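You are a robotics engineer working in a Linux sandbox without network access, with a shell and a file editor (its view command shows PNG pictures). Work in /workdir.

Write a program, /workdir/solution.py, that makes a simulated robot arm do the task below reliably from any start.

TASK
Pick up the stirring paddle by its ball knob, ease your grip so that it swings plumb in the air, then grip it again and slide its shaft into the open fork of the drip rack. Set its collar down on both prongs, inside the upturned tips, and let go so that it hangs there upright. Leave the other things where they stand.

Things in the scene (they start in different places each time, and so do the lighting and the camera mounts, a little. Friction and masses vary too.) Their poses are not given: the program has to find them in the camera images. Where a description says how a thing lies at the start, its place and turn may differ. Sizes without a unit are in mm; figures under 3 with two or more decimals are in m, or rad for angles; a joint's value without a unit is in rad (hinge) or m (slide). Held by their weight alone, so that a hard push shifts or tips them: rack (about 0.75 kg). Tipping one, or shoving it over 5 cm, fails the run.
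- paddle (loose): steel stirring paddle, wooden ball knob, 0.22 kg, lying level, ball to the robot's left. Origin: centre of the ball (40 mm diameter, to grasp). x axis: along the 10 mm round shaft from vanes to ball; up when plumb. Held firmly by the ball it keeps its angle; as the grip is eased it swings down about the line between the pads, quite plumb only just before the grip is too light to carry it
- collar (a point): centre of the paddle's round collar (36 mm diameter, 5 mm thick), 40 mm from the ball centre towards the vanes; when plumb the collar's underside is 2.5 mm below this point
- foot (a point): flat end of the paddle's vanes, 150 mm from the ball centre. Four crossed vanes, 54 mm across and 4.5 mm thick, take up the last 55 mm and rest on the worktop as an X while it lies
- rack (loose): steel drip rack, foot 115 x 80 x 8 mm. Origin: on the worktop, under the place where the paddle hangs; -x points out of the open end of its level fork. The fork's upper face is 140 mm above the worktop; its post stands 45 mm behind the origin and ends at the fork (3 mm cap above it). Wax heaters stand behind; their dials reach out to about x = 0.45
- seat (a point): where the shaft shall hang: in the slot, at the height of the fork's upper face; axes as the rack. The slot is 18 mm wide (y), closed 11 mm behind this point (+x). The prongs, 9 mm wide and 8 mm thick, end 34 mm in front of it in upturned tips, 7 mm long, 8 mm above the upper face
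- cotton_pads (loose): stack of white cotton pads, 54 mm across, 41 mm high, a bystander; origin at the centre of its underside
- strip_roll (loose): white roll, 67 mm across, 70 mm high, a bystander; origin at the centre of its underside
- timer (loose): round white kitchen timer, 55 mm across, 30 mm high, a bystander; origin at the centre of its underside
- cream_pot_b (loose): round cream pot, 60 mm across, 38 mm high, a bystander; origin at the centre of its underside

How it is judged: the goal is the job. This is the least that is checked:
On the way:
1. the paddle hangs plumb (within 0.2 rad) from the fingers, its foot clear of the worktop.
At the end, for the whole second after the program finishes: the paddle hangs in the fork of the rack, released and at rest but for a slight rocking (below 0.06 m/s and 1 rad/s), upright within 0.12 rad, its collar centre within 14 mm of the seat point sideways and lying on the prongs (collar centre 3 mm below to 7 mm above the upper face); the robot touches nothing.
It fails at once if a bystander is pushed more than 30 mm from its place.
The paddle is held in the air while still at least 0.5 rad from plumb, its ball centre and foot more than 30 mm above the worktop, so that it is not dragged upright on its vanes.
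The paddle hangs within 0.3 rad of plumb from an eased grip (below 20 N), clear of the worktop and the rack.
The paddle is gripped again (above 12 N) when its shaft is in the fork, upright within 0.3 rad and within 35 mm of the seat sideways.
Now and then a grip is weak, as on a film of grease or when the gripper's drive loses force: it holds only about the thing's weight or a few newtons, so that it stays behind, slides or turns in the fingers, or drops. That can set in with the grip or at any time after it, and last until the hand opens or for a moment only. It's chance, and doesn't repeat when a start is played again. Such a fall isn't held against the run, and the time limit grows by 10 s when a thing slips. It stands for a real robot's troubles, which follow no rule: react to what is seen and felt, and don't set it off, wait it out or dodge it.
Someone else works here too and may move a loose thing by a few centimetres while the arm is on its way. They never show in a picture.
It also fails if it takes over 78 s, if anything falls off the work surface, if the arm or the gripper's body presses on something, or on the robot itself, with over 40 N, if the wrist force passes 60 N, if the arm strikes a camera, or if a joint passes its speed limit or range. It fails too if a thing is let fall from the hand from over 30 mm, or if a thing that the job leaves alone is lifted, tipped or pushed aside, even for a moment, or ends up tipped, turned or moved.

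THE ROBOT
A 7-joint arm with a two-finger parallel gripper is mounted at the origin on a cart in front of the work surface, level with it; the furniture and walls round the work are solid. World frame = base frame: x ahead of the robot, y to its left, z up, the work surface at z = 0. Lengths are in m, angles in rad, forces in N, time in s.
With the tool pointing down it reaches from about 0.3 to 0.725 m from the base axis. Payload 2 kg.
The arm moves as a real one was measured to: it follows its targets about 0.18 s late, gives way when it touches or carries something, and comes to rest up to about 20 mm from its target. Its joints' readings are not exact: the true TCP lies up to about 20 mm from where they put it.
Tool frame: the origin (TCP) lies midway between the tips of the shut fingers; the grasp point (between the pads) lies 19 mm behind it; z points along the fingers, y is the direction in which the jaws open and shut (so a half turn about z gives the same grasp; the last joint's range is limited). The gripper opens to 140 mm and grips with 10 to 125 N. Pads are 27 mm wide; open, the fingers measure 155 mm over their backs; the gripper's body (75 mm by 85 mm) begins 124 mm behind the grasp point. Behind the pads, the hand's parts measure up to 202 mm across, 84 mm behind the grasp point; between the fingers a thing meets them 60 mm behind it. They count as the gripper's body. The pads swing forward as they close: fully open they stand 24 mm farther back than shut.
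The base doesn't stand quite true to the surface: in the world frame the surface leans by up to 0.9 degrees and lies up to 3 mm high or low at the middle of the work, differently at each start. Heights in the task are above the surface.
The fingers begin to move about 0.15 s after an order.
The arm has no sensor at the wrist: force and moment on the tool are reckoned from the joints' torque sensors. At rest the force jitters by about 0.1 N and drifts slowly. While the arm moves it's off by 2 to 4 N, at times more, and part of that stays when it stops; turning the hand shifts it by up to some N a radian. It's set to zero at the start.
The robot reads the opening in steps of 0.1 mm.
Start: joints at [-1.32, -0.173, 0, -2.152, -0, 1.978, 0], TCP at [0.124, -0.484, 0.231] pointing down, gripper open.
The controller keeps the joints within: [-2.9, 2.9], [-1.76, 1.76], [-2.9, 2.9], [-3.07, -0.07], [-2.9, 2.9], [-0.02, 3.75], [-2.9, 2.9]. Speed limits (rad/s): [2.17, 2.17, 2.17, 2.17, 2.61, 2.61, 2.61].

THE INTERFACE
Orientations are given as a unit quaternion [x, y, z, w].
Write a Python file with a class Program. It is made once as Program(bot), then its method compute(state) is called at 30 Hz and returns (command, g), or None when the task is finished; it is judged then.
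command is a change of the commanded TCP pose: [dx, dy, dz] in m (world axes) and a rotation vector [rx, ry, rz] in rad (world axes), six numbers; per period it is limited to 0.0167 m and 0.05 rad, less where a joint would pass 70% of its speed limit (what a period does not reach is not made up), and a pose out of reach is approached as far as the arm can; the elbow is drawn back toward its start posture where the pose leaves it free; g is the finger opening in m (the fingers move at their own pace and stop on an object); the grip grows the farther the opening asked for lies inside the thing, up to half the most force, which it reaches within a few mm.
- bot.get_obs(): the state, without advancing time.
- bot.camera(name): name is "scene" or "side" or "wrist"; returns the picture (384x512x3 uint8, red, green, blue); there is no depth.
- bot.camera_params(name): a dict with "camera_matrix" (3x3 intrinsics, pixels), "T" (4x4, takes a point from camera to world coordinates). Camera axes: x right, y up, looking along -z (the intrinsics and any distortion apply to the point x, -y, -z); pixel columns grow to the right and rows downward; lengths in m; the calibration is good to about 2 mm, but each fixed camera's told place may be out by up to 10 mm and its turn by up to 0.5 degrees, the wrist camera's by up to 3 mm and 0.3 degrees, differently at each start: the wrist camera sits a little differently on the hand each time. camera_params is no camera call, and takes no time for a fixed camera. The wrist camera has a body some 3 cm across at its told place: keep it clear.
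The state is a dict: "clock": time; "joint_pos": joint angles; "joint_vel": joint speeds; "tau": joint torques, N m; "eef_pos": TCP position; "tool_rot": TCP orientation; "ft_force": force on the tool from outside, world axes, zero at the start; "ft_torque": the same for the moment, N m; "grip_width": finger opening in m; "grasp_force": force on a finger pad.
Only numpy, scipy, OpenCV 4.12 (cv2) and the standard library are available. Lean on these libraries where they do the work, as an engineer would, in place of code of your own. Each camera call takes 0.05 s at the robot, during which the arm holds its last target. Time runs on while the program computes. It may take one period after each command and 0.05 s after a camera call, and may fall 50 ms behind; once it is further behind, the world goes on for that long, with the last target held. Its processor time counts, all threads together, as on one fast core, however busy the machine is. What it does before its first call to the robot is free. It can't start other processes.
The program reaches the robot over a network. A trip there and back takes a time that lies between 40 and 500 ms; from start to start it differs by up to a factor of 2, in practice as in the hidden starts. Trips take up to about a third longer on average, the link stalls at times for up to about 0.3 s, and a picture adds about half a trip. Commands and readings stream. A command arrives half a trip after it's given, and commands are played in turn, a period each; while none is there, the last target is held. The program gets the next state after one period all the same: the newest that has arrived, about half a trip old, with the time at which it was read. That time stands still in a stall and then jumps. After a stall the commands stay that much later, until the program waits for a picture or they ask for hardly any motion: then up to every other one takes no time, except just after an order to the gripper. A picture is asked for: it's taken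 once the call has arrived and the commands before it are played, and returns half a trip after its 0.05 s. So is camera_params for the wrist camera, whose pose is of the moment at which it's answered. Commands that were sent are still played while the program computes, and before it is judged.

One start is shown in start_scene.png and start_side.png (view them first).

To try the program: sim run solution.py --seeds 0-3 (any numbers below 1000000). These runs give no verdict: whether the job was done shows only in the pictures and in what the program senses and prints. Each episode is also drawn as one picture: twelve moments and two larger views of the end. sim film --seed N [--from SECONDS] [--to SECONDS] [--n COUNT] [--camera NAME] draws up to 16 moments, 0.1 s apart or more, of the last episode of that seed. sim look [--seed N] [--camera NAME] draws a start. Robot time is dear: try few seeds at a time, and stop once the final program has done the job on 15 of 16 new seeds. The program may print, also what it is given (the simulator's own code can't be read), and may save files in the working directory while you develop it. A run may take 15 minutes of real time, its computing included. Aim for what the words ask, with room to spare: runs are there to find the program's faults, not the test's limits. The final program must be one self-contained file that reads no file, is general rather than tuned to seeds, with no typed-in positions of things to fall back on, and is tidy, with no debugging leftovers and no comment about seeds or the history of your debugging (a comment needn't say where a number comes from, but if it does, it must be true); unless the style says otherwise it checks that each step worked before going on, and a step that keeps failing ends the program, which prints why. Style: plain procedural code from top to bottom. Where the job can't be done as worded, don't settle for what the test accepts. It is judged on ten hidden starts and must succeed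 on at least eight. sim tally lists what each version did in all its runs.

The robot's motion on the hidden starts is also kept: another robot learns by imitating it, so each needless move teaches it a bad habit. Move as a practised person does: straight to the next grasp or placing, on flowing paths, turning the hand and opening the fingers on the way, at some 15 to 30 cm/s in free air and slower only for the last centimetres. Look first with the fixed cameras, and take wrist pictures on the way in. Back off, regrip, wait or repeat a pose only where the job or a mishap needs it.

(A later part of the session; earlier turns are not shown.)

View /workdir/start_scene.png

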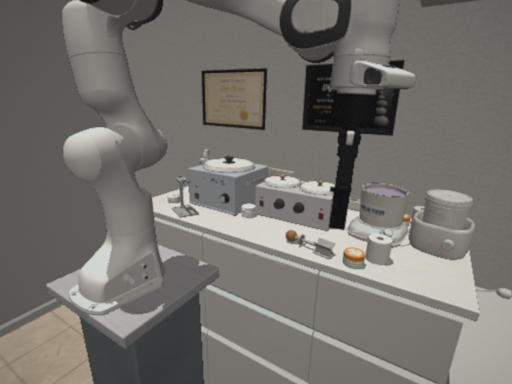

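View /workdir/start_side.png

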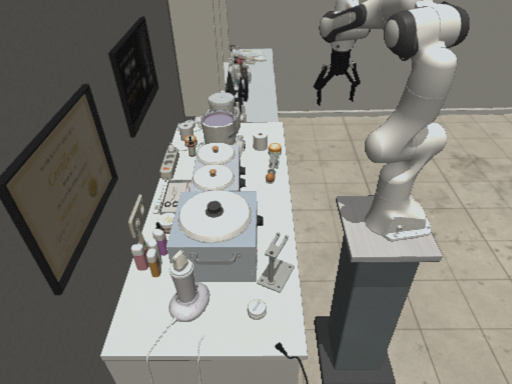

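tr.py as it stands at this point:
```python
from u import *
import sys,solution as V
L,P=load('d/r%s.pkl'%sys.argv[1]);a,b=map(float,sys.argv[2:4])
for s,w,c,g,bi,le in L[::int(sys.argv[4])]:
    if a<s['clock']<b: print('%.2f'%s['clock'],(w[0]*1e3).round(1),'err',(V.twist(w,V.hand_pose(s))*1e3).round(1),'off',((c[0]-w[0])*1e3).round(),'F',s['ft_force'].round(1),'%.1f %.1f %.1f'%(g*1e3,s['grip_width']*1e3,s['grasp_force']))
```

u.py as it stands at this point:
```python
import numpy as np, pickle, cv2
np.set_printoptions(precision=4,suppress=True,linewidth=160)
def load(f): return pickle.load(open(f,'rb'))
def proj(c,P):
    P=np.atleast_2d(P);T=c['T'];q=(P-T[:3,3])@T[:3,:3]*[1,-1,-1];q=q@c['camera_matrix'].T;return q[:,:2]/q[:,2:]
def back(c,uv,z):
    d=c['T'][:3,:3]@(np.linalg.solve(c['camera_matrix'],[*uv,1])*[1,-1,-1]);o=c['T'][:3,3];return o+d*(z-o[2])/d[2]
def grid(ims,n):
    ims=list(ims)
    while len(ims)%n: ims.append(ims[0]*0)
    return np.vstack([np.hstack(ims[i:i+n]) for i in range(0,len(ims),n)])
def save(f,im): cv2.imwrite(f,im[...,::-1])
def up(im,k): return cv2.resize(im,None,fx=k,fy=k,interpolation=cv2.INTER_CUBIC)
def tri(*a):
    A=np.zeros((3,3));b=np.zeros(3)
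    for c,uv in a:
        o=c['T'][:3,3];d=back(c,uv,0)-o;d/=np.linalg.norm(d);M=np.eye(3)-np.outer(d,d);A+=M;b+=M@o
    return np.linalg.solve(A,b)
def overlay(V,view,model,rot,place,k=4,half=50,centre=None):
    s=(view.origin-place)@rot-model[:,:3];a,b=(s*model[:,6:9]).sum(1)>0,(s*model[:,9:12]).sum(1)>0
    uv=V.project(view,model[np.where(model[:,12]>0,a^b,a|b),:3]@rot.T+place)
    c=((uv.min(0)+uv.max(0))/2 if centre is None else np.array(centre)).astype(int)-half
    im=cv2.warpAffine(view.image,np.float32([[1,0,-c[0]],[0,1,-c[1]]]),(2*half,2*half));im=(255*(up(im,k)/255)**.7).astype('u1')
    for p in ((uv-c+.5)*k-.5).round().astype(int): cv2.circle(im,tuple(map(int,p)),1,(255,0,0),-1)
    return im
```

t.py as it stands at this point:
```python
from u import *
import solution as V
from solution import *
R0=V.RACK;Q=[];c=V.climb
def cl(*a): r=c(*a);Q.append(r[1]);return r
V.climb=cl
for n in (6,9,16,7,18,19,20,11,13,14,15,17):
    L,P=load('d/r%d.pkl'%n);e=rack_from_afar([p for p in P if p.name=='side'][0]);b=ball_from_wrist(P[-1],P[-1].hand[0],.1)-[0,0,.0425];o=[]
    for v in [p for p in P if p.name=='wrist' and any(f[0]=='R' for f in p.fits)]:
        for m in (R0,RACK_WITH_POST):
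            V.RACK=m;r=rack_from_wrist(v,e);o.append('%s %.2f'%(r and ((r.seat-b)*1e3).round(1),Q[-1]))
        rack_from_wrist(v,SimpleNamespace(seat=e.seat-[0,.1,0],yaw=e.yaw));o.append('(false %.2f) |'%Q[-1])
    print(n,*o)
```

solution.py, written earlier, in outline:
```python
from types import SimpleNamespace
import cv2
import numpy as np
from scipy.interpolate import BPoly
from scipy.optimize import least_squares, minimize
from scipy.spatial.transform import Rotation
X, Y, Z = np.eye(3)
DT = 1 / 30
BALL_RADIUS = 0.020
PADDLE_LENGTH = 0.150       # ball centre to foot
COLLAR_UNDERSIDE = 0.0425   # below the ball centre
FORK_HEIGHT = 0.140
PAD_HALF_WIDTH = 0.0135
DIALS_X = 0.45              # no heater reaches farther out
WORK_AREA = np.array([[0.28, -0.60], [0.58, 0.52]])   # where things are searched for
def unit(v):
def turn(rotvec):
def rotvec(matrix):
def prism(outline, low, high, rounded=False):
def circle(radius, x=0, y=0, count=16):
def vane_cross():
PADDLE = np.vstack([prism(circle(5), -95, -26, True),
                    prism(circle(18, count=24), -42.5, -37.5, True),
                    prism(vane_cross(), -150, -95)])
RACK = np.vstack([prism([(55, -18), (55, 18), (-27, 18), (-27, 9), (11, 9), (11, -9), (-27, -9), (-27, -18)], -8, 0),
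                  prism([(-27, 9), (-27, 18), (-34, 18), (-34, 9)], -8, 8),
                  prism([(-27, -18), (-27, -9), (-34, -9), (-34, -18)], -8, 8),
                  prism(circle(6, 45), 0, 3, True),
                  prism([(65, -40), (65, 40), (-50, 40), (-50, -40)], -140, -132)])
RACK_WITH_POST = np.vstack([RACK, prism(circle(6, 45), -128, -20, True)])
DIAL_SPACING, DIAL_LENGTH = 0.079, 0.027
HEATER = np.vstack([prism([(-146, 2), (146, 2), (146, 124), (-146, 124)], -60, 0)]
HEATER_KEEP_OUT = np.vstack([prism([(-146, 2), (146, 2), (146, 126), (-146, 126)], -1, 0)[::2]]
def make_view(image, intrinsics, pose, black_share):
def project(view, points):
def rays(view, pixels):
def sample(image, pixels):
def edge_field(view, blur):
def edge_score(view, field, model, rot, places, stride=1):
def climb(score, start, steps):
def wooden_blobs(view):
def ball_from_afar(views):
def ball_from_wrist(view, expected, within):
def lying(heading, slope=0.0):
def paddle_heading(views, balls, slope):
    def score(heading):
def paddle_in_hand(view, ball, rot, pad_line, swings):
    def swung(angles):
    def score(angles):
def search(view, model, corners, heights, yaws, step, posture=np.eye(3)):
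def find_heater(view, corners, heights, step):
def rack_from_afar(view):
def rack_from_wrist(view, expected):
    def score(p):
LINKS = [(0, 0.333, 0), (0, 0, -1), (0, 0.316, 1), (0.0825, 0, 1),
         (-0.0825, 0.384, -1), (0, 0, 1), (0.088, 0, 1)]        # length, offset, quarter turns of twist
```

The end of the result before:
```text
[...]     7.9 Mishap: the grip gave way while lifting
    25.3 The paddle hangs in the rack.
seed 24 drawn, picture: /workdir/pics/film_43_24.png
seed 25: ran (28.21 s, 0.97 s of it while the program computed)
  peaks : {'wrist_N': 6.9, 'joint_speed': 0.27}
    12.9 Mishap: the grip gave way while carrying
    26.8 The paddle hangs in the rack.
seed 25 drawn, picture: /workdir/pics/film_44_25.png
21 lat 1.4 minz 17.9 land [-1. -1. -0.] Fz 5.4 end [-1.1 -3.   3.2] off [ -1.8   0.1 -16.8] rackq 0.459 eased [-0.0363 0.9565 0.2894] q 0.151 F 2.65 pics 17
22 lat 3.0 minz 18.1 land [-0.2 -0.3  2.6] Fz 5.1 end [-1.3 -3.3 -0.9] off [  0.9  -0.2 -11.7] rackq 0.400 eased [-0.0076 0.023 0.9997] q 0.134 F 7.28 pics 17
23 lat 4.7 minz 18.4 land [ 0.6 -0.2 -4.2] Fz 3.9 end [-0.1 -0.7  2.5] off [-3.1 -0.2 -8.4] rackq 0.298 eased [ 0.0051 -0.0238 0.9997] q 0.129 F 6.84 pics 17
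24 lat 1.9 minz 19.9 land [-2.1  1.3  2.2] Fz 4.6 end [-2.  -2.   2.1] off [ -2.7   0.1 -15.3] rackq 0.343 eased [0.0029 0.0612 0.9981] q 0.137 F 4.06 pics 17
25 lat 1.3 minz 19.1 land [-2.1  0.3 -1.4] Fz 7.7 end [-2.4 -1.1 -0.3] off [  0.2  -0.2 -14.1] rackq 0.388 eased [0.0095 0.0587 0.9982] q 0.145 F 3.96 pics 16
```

```bash
cd /workdir; grep -v inhand d/r23.txt; sed -n '/Mishap/,/swing_plumb/p' d/r22.txt d/r24.txt d/r25.txt; python3 tr.py 23 23.5 28 5; python3 tr.py 21 3 9 4 | cut -c1-170; python3 -c "
import cv2,numpy as np
cv2.imwrite('a.png',np.hstack([cv2.imread('pics/film_%s.png'%n) for n in('41_22','42_23')]))"
```

View /workdir/a.png

```text
0.19 afar [ 0.4733 -0.136   0.02  ]
0.19   heading [1.5059 0.1653]
0.19   rack_from_afar (array([0.4449, 0.2762, 0.14  ]), '1.222 q 0.269')
0.19   heater [ 0.5452 -0.1816  0.0081] 0.24
0.19 >> grasp
3.60 #3 ball [ 0.4916 -0.14    0.0212] [ 0.0081 -0.0275  0.099 ]
3.60   heading [1.4415 0.1944]
3.60   heater [ 0.5426 -0.1908 -0.0032] 0.101
3.60   plan [ 0.   0.6 -0.5] False [-0.051   0.0507  0.0244]
5.99 #4 ball [ 0.4933 -0.1323  0.0262] [-0.0031 -0.0085  0.0235]
10.73 #5 ball [ 0.4558 -0.1324  0.0267] [-0.0017 -0.0011 -0.0094]
10.73   heading [1.5243 0.1033]
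10.73 >> grasp
10.73   plan [0.2 0.  0. ] True [-0.0886  0.0507  0.0249]
12.55 #6 ball [ 0.4568 -0.1378  0.028 ] [-0.0065 -0.0006  0.1052]
12.55   heading [1.5097 0.2234]
12.55   heater [ 0.5476 -0.1902  0.0049] 0.111
12.55   plan [0.15 0.   0.  ] True [-0.0908  0.0523  0.023 ]
14.25 #7 ball [ 0.4553 -0.1374  0.0264] [0.0031 0.0039 0.0398]
14.25   heading [1.5153 0.1035]
16.28 >> lift
17.15 #8 ball [ 0.462  -0.1378  0.0751] [-0.0017 -0.     -0.01  ]
18.96 >> swing_plumb
20.36 #9 ball [ 0.4088 -0.1086  0.178 ] [-0.0031 -0.     -0.0091]
21.23 #10 ball [ 0.4089 -0.1086  0.1781] [-0.0032 -0.0001 -0.0091]
23.67 >> approach_fork
23.89 #11 ball [0.4102 0.1819 0.2023] [-0.0029 -0.0002 -0.0079]
23.89   rack_from_wrist (array([0.4591, 0.2748, 0.1448]), '1.212 q 0.337')
25.16 #12 ball [0.4382 0.2217 0.2051] [-0.0031 -0.0002 -0.0084]
25.16   rack_from_wrist (array([0.4589, 0.2736, 0.1442]), '1.209 q 0.298')
25.16 >> slide_in
27.32 >> set_down
27.48 !! Mishap: the paddle is not in the fingers
28.48 #14 ball [0.4567 0.27   0.1862] [-0.0037  0.0029  0.0109]
28.48 >> grasp
28.48   plan [0. 0. 0.] True [-0.0894  0.4598  0.1829]
31.11 >> set_down
32.48 #15 ball [0.4548 0.2718 0.206 ] [-0.0032 -0.0002 -0.0123]
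34.11 >> let_go
35.51 #16 ball [0.4595 0.2734 0.1892] [-0.0089 -0.002   0.048 ]
35.51 !! The paddle hangs in the rack.
14.11 !! Mishap: the grip gave way while carrying
15.18 #8 ball [0.3983 0.0646 0.153 ] [ 0.0368  0.0126 -0.0233]
15.18   heading [1.2434 0.1142]
15.18 >> grasp
15.18   plan [0. 0. 0.] True [-0.1368  0.2584  0.1396]
16.41 #9 ball [0.4005 0.0573 0.1517] [0.0097 0.0052 0.1033]
16.41   heading [2.839  0.0816]
16.41   plan [0. 0. 0.] True [-0.1346  0.2511  0.1383]
17.57 #10 ball [0.3986 0.0611 0.1499] [-0.0059 -0.0013  0.0262]
17.57   heading [2.8956 0.097 ]
20.91 >> swing_plumb
7.92 !! Mishap: the grip gave way while lifting
8.92 #6 ball [ 0.4073 -0.2032  0.0196] [-0.0077 -0.0088  0.1297]
8.92   heading [1.4909 0.2661]
8.92 >> grasp
8.92   plan [0. 0. 0.] True [-0.1335 -0.0026  0.027 ]
9.56 #7 ball [ 0.4075 -0.2019  0.0188] [-0.0047  0.0004  0.1076]
9.56   heading [1.4834 0.2879]
9.56   heater [ 0.5438 -0.2023 -0.0071] 0.145
9.56   plan [0. 0. 0.] True [-0.1363  0.0004  0.0259]
10.73 #8 ball [ 0.4079 -0.2003  0.0197] [ 0.0012 -0.0014  0.0263]
10.73   heading [1.4937 0.1349]
12.57 >> lift
13.38 #9 ball [ 0.4153 -0.2023  0.0722] [-0.0009 -0.     -0.0152]
13.38   inhand [0.065  0.9977 0.0166] q 0.090 F 61.48
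14.32 >> swing_plumb
12.94 !! Mishap: the grip gave way while carrying
13.92 #9 ball [ 0.4004 -0.1624  0.1543] [-0.0035  0.005  -0.0233]
13.92   heading [1.5478 0.0921]
13.92 >> grasp
13.92   plan [0. 0. 0.] True [-0.1371  0.0443  0.146 ]
16.64 >> swing_plumb
23.67 [415.5 186.7 193.4] err [ -4.4 -13.1  -1.6 -17.1 -23.3 -53.8] off [-3. -1.  8.] F [-2.2  3.3 -2.6] 37.0 37.8 23.0
24.16 [420.6 192.  194.8] err [ -7.4  -9.6  -0.6 -15.8 -19.4  -7.3] off [-2.  1.  8.] F [-2.1  1.4 -2. ] 37.0 37.8 23.0
24.32 [429.6 202.1 197.1] err [-15.6 -19.   -2.5 -15.4 -19.5  -6.4] off [-2.  2.  8.] F [-2.5  1.4 -2.4] 37.0 37.8 23.0
24.49 [437.8 213.7 198.8] err [-18.7 -24.9  -2.2 -12.9 -20.7  -0.1] off [-3.  2.  7.] F [-2.8  1.1 -3.8] 37.0 37.8 23.0
24.66 [442.  221.9 199.3] err [-14.2 -23.1  -0.3  -9.  -20.7   8.4] off [-3.  3.  7.] F [-2.7  2.1 -2.2] 37.0 37.8 23.0
24.82 [442.3 222.8 199.3] err [ -6.5 -12.1   0.1  -5.9 -17.6  10.7] off [-3.  2.  6.] F [-3.6  4.  -1.6] 37.0 37.8 23.0
24.99 [442.5 223.  198.9] err [ -2.3  -3.8  -1.1  -5.  -12.6  11.6] off [-2.  2.  7.] F [-2.9  3.7 -1.4] 37.0 37.8 23.0
25.42 [443.9 226.4 198.3] err [-1.9 -6.7 -1.3 -5.3 -6.9  7.4] off [-3.  4.  7.] F [-2.6  2.4 -1.4] 37.0 37.8 23.0
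25.58 [445.6 230.8 198.2] err [-3.4 -9.5 -0.6 -4.5 -8.1  8.4] off [-3.  4.  8.] F [-3.1  2.6 -1. ] 37.0 37.8 23.0
25.75 [447.4 235.5 198.2] err [-4.9 -9.4  0.2 -3.9 -8.   8.6] off [-3.  4.  8.] F [-3.6  3.  -1.2] 37.0 37.8 23.0
25.92 [449.1 240.2 198.2] err [-5.3 -8.7  0.6 -3.  -7.4  8.2] off [-2.  4.  8.] F [-2.5  2.3 -1. ] 37.0 37.8 23.0
26.08 [450.8 244.5 198.2] err [-5.  -8.3  0.6 -2.  -6.3  7.4] off [-2.  4.  8.] F [-2.9  1.  -1.2] 37.0 37.8 23.0
26.24 [452.2 248.2 198.2] err [-4.2 -7.8  0.3 -1.1 -5.2  6.4] off [-1.  4.  8.] F [-5.4  2.5 -1.9] 37.0 37.8 23.0
26.42 [453.9 252.6 198.2] err [-3.8 -7.8 -0.  -0.3 -3.8  5.5] off [-1.  4.  8.] F [-4.1  1.1 -2.5] 37.0 37.8 23.0
26.58 [455.6 257.3 198.2] err [-3.7 -8.5 -0.2  0.4 -2.8  4.7] off [-1.  3.  8.] F [-4.8  2.4 -1.6] 37.0 37.8 23.0
26.75 [457.4 261.9 198.2] err [-3.8 -8.7 -0.1  1.2 -2.1  4.2] off [-1.  3.  8.] F [-5.   2.6 -2.9] 37.0 37.8 23.0
26.92 [459.1 266.5 198.2] err [-3.8 -8.4  0.   2.  -1.5  4. ] off [-0.  2.  8.] F [-4.   3.6 -2.7] 37.0 37.8 23.0
27.08 [460.2 269.4 198.2] err [-3.2 -6.6  0.   2.7 -0.7  4.2] off [0. 2. 8.] F [-4.3  4.7 -2.9] 37.0 37.8 23.0
27.25 [460.9 271.2 198.2] err [-2.2 -4.  -0.1  3.3  0.1  4.3] off [0. 2. 8.] F [-3.7  3.1 -2.8] 37.0 37.8 23.0
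27.57 [461.  271.4 198.2] err [ 1.2  0.9  3.7  6.1 -3.   3.4] off [0. 2. 7.] F [-4.3  3.6 -1. ] 46.7 42.5 0.0
27.74 [461.  271.4 198.2] err [ 1.5  1.2  4.4  6.5 -3.5  3. ] off [-1.  1.  5.] F [-4.5  3.6 -0.8] 54.0 42.5 0.0
27.91 [461.  271.4 198.2] err [ 1.3  1.2  3.6  5.9 -2.1  2.5] off [-2.  0.  2.] F [-4.1  3.3 -0.8] 54.0 51.3 0.0
3.39 [ 388.9 -188.6  122.4] err [-5.   5.9  5.1  8.8  8.1  5.4] off [ 0. -2. -3.] F [ 2.  -0.5  1.5] 54.0 80.0 0.0
3.52 [ 390.9 -191.8  106.9] err [-6.8  8.2 20.9  7.2  6.8  5.6] off [ 1. -3. -3.] F [1.4 0.5 1.7] 54.0 70.1 0.0
3.66 [ 393.4 -195.7   87.8] err [-7.8  7.7 37.8 -1.   2.4  5. ] off [ 2. -3. -2.] F [0.9 1.3 1.8] 54.0 54.0 0.0
3.79 [ 395.8 -199.4   69.2] err [-7.8  6.4 46.  -8.  -2.2  4.1] off [ 2. -2. -2.] F [0.3 0.8 2.5] 54.0 54.0 0.0
3.93 [ 397.6 -202.1   55.1] err [ -7.    4.3  41.  -10.1  -3.2   3.4] off [ 2. -2. -2.] F [0.8 0.2 0.1] 54.0 54.0 0.0
4.06 [ 398.2 -203.    49.5] err [-5.6  2.2 27.6 -7.1 -1.5  2.8] off [ 2. -1. -2.] F [0.9 1.9 1.6] 54.0 54.0 0.0
4.20 [ 398.2 -203.    49.5] err [-3.9  0.5  8.9 -0.3  1.6  2.1] off [ 3. -1. -2.] F [ 2.1 -0.5  0.3] 54.0 54.0 0.0
4.47 [ 398.1 -202.9   47.1] err [-3.6  1.9 -2.1  9.4  6.4  2. ] off [ 4. -1. -2.] F [2.  0.  1.8] 54.0 54.0 0.0
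4.62 [ 397.8 -202.6   40.8] err [-2.4  2.3  4.4  8.6  5.3  2.4] off [ 4. -2. -1.] F [1.6 0.5 1.7] 54.0 54.0 0.0
4.75 [ 397.5 -202.3   32.3] err [-1.6  1.5 13.   5.7  4.4  1.9] off [ 5. -2. -1.] F [1.4 0.9 1.1] 54.0 54.0 0.0
4.88 [ 397.3 -202.1   23.3] err [-0.  -0.1 20.6  1.5  1.7  1.3] off [ 5. -2. -1.] F [2.2 1.6 1.1] 54.0 54.0 0.0
5.02 [ 397.2 -201.9   15.2] err [ 1.6 -1.3 22.8 -0.8 -0.2  0.9] off [ 5. -2. -1.] F [1.5 0.8 1.3] 54.0 54.0 0.0
5.14 [ 397.2 -201.9    9.7] err [ 2.1 -1.6 19.6 -0.4 -0.3  0.7] off [ 5. -2. -1.] F [2.6 0.9 1.5] 54.0 54.0 0.0
5.28 [ 397.2 -201.9    8.3] err [ 1.8 -1.3 11.2  1.7  1.1  0.9] off [ 4. -2. -1.] F [1.4 2.1 1.4] 54.0 54.0 0.0
5.42 [ 397.2 -201.9    8.3] err [ 1.4 -0.6  3.4  4.5  2.9  1. ] off [ 4. -1. -1.] F [0.9 0.3 0.9] 54.0 54.0 0.0
5.54 [ 397.2 -201.9    8.3] err [ 1.1 -0.1  0.1  6.6  4.2  0.9] off [ 4. -1. -1.] F [1.6 1.2 0.5] 49.2 54.0 0.0
5.68 [ 397.2 -201.9    8.3] err [ 1.2  0.  -0.3  6.5  4.4  1.2] off [ 4. -2.  1.] F [1.3 1.4 0.7] 42.8 54.0 0.0
5.82 [ 397.2 -201.9    8.3] err [ 1.5  0.  -0.3  5.9  3.8  1.4] off [ 5. -2.  2.] F [1.2 1.3 0.8] 36.4 48.2 0.0
5.94 [ 397.2 -201.9    8.3] err [ 2.  -0.3 -0.2  4.9  2.5  1.3] off [ 5. -3.  3.] F [0.9 1.3 0.8] 30.0 42.2 0.4
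6.08 [ 397.2 -201.9    9. ] err [ 2.5 -0.6 -0.5  3.8  1.2  0.9] off [ 3. -2.  3.] F [0.4 1.5 2.9] 30.0 36.8 48.1
6.21 [ 397.2 -201.9   22.2] err [  2.8  -0.8 -13.5   3.    0.5   0.6] off [-2.  1.  3.] F [0.3 1.  1.2] 30.0 36.2 61.3
6.35 [ 397.2 -201.9   43.9] err [  2.7  -0.8 -35.2   2.8   0.7   0.7] off [ 3. -0.  6.] F [ 0.4  0.3 -0.5] 30.0 39.5 3.8
6.47 [ 397.2 -201.9   62.8] err [  2.8  -1.2 -50.7   0.6   0.3   1.2] off [2. 0. 6.] F [-0.2 -0.5 -2.6] 30.0 39.5 2.7
6.62 [ 397.2 -201.9   68.3] err [  3.2  -3.4 -39.5  -5.6   2.8   1.8] off [2. 1. 6.] F [-0.3 -0.7 -2.7] 30.0 39.5 2.7
6.90 [ 397.2 -202.    67. ] err [  5.1  -6.2   0.9 -24.2  -6.    3.8] off [0. 2. 1.] F [ 1.4  0.2 -0.5] 30.0 39.5 2.6
7.04 [ 397.2 -202.2   58. ] err [  5.4  -5.5  13.1 -25.9  -7.9   5.1] off [-1.  3. -1.] F [ 1.9 -0.2 -1. ] 30.0 39.5 2.6
7.17 [ 397.2 -202.6   43.7] err [  2.2  -3.2  24.7 -21.7  -2.6   3.9] off [-2.  3. -2.] F [4.2 0.3 0.8] 30.0 39.5 2.7
7.30 [ 397.2 -203.    28. ] err [ -3.4  -0.1  33.3 -15.7   5.8   2.8] off [-2.  3. -2.] F [ 3.1 -0.  -1. ] 30.0 39.5 2.7
7.39 [ 397.2 -203.3   14.7] err [ -5.5   1.7  38.6 -13.3   6.2   2.6] off [-2.  3. -2.] F [ 3.4 -0.6  0.1] 30.0 39.5 2.7
7.58 [ 397.2 -203.5    7.6] err [-7.1  4.  25.1 -6.6  5.4  1.6] off [-1.  3. -1.] F [ 1.8 -0.1  0.8] 30.0 39.5 2.6
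7.71 [ 397.2 -203.5    7.3] err [-7.5  4.7 14.4 -0.9  8.3  0.1] off [2. 2. 0.] F [1.3 1.6 0.9] 30.0 39.5 2.6
7.83 [ 397.2 -203.5    7.3] err [-6.7  4.3  6.4  1.5  6.7 -1.9] off [ 6. -0.  2.] F [3.  2.2 0.7] 30.0 39.5 2.6
7.97 [ 397.2 -203.5    7.3] err [-6.3  4.1  0.5  3.3  6.  -3.3] off [10. -3.  4.] F [-2.   5.6 16.9] 30.0 39.6 10.5
8.10 [ 397.2 -203.5    7.3] err [-5.   3.5  1.   1.5  2.7 -3.1] off [11. -4.  4.] F [ 0.6  1.3 -0.3] 30.0 39.5 2.6
8.24 [ 397.2 -203.5    7.3] err [-3.   2.2  1.9 -1.  -2.1 -3.6] off [12. -5.  3.] F [ 0.5  1.5 -1.5] 30.0 39.5 2.6
8.37 [ 397.2 -203.5    7.3] err [-0.4  0.8  3.3 -3.  -6.1 -3.8] off [12. -5.  3.] F [ 0.4  0.6 -1.1] 43.7 39.5 2.6
8.51 [ 397.2 -203.5    7.3] err [ 1.6 -0.3  3.8 -3.9 -8.1 -4. ] off [12. -5.  3.] F [ 0.7  0.4 -0.8] 54.0 39.5 2.6
8.64 [ 397.2 -203.5    7.3] err [ 2.3 -0.6  3.4 -3.5 -8.  -4.1] off [12. -5.  3.] F [ 0.6  0.  -1. ] 54.0 39.5 2.6
8.77 [ 397.2 -203.5    7.3] err [ 3.1 -1.   3.5 -3.8 -8.7 -4. ] off [11. -4.  2.] F [ 0.8 -0.1 -0.1] 54.0 49.0 0.0
8.91 [ 397.2 -203.5    7.3] err [  4.   -1.4   4.   -4.6 -10.   -3.9] off [10. -4.  1.] F [ 0.8 -0.2 -0.3] 54.0 54.0 0.0
```

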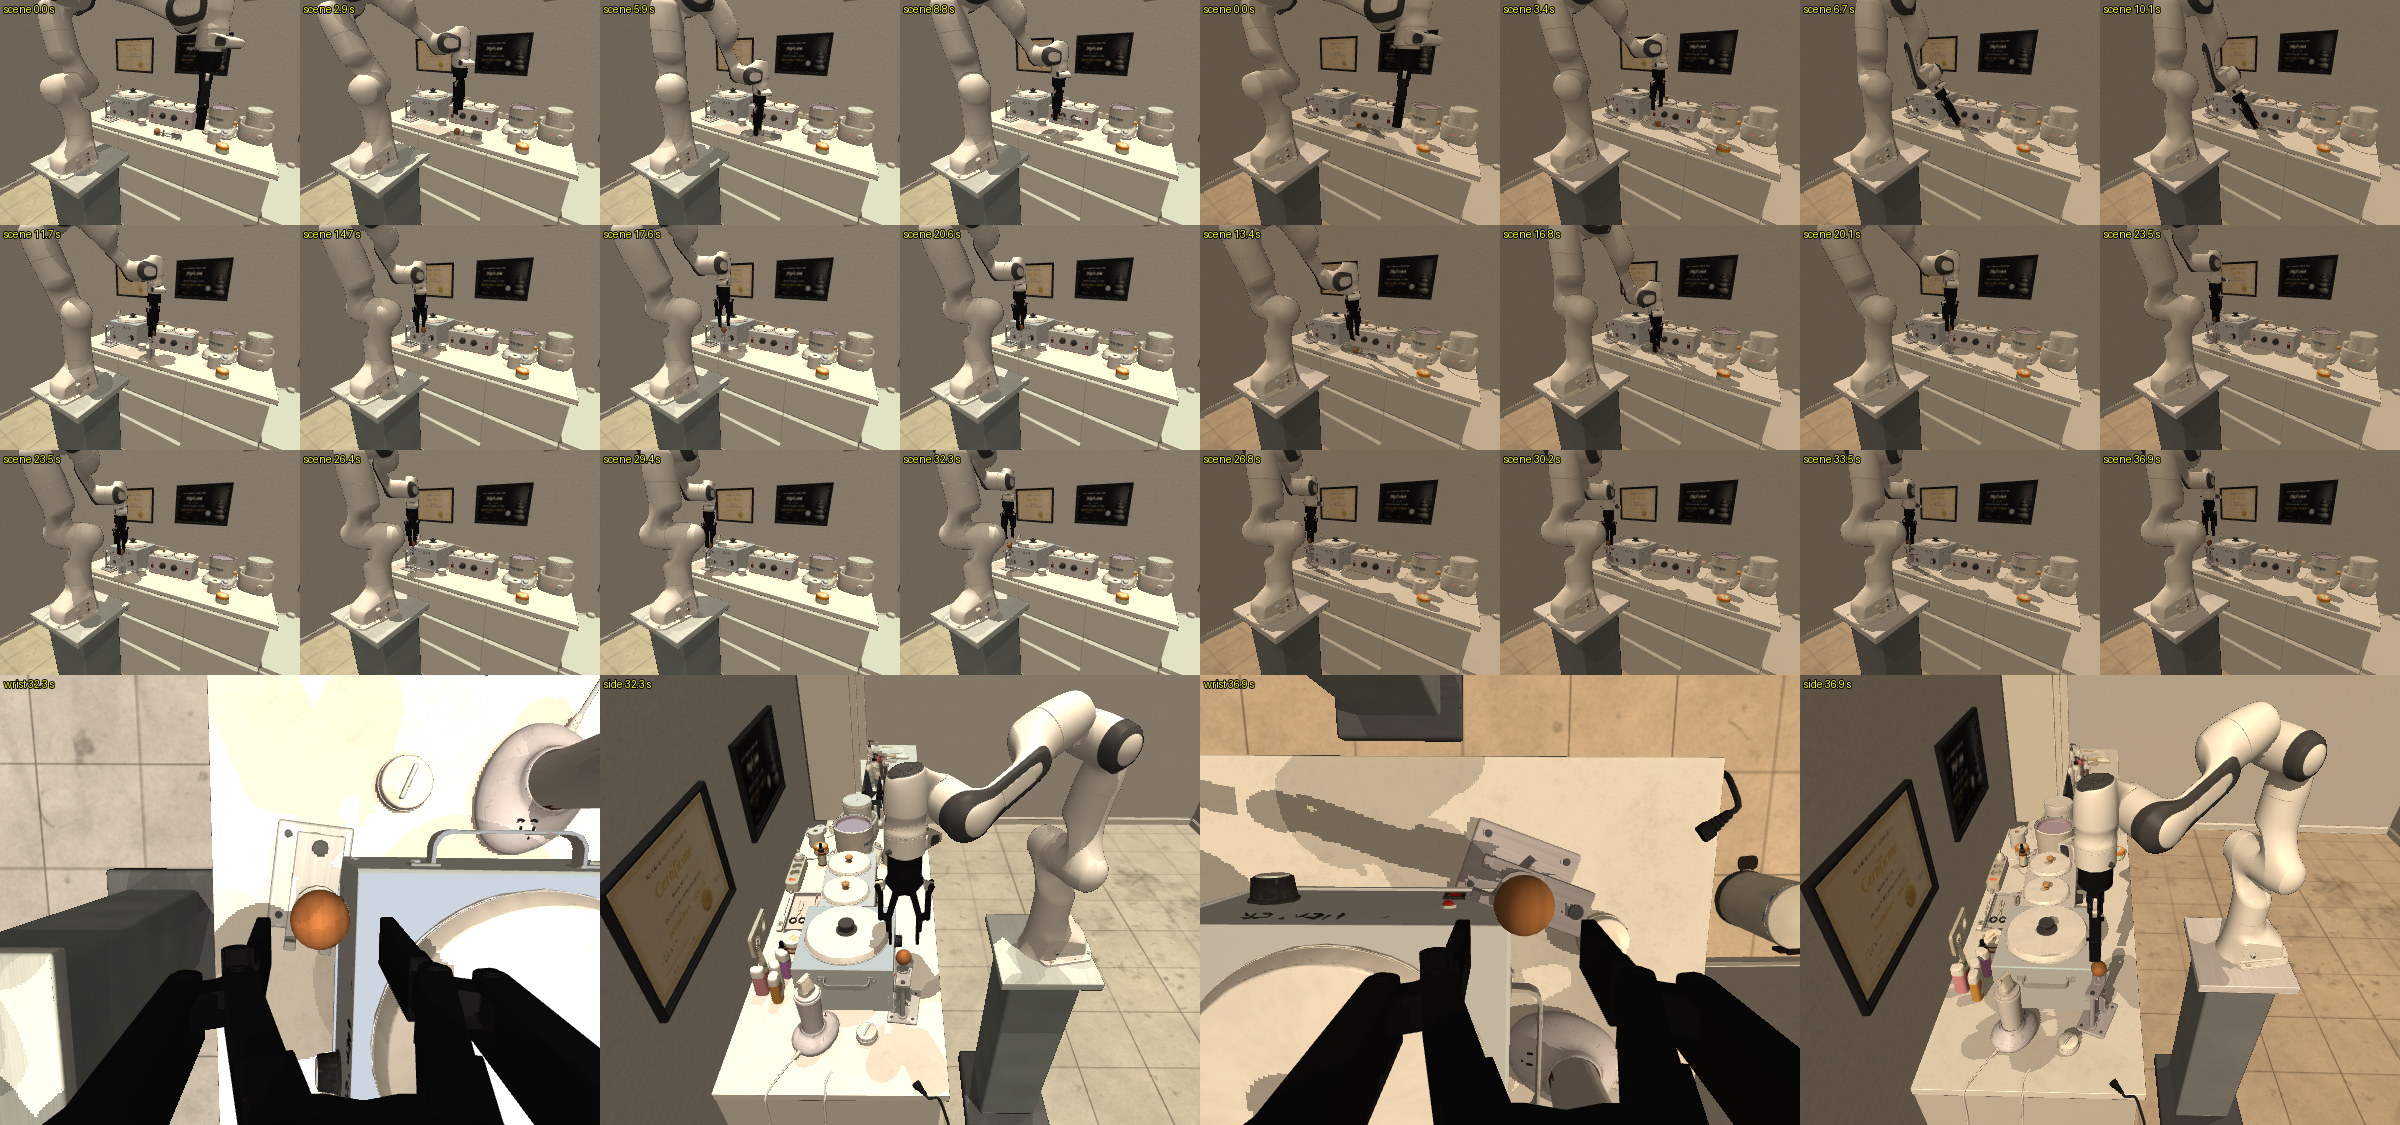

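```bash
cd /workdir; cat > t.py <<'E'
from u import *
from solution import *
import glob
o=[]
for f in sorted(glob.glob('d/r*.pkl')):
    L,P=load(f);vs=[p for p in P if p.name!='wrist'][:2]
    for v in vs: w=make_view(v.image,np.eye(3),np.eye(4),.1);v.wood,v.black=w.wood,w.black
    b=ball_from_afar(vs);print(f,b,[round(min(wooden_blobs(v),key=lambda q:np.linalg.norm(q[0]-project(v,b)))[1]/v.focal/.02*np.linalg.norm(b-v.origin),2).item() for v in vs])
    for v in vs:
        u,w=project(v,b).astype(int);im=up(v.image[w-15:w+15,u-15:u+15],6);m=cv2.resize(v.wood[w-15:w+15,u-15:u+15],None,fx=6,fy=6,interpolation=0);cv2.drawContours(im,cv2.findContours(m,1,1)[0],-1,(0,255,0));o.append(im)
save('a.png',grid(o,10))
E
python3 t.py
```

View /workdir/a.png

```text
d/r0.pkl [ 0.4609 -0.1892  0.0183] [0.99, 0.97]
d/r11.pkl [ 0.4213 -0.2893  0.0133] [1.02, 0.92]
d/r12.pkl [ 0.4221 -0.0958  0.0199] [0.96, 0.97]
d/r13.pkl [ 0.4164 -0.1362  0.0242] [0.94, 0.99]
d/r14.pkl [ 0.4088 -0.2266  0.0236] [0.96, 0.97]
d/r15.pkl [ 0.4045 -0.2712  0.0103] [0.95, 1.01]
d/r16.pkl [ 0.4714 -0.2421  0.0249] [0.99, 1.04]
d/r17.pkl [ 0.4148 -0.2639  0.0298] [0.95, 0.94]
d/r18.pkl [ 0.4716 -0.2324  0.0153] [1.01, 0.95]
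d/r19.pkl [ 0.4505 -0.2037  0.0138] [0.98, 0.99]
d/r20.pkl [ 0.4248 -0.1578  0.0242] [1.0, 1.0]
d/r21.pkl [ 0.3877 -0.1868  0.0309] [0.95, 1.01]
d/r22.pkl [ 0.3928 -0.1759  0.0156] [0.95, 0.92]
d/r23.pkl [ 0.4733 -0.136   0.02  ] [0.99, 0.67]
d/r24.pkl [ 0.46  -0.21   0.022] [1.01, 1.02]
d/r25.pkl [ 0.4269 -0.214   0.0136] [0.94, 0.95]
d/r3.pkl [ 0.4052 -0.1832  0.0217] [0.94, 1.0]
d/r6.pkl [ 0.3812 -0.2759  0.0284] [1.01, 1.01]
d/r7.pkl [ 0.4684 -0.2099  0.019 ] [1.04, 0.91]
d/r9.pkl [ 0.4611 -0.2517  0.0155] [1.02, 0.99]
```

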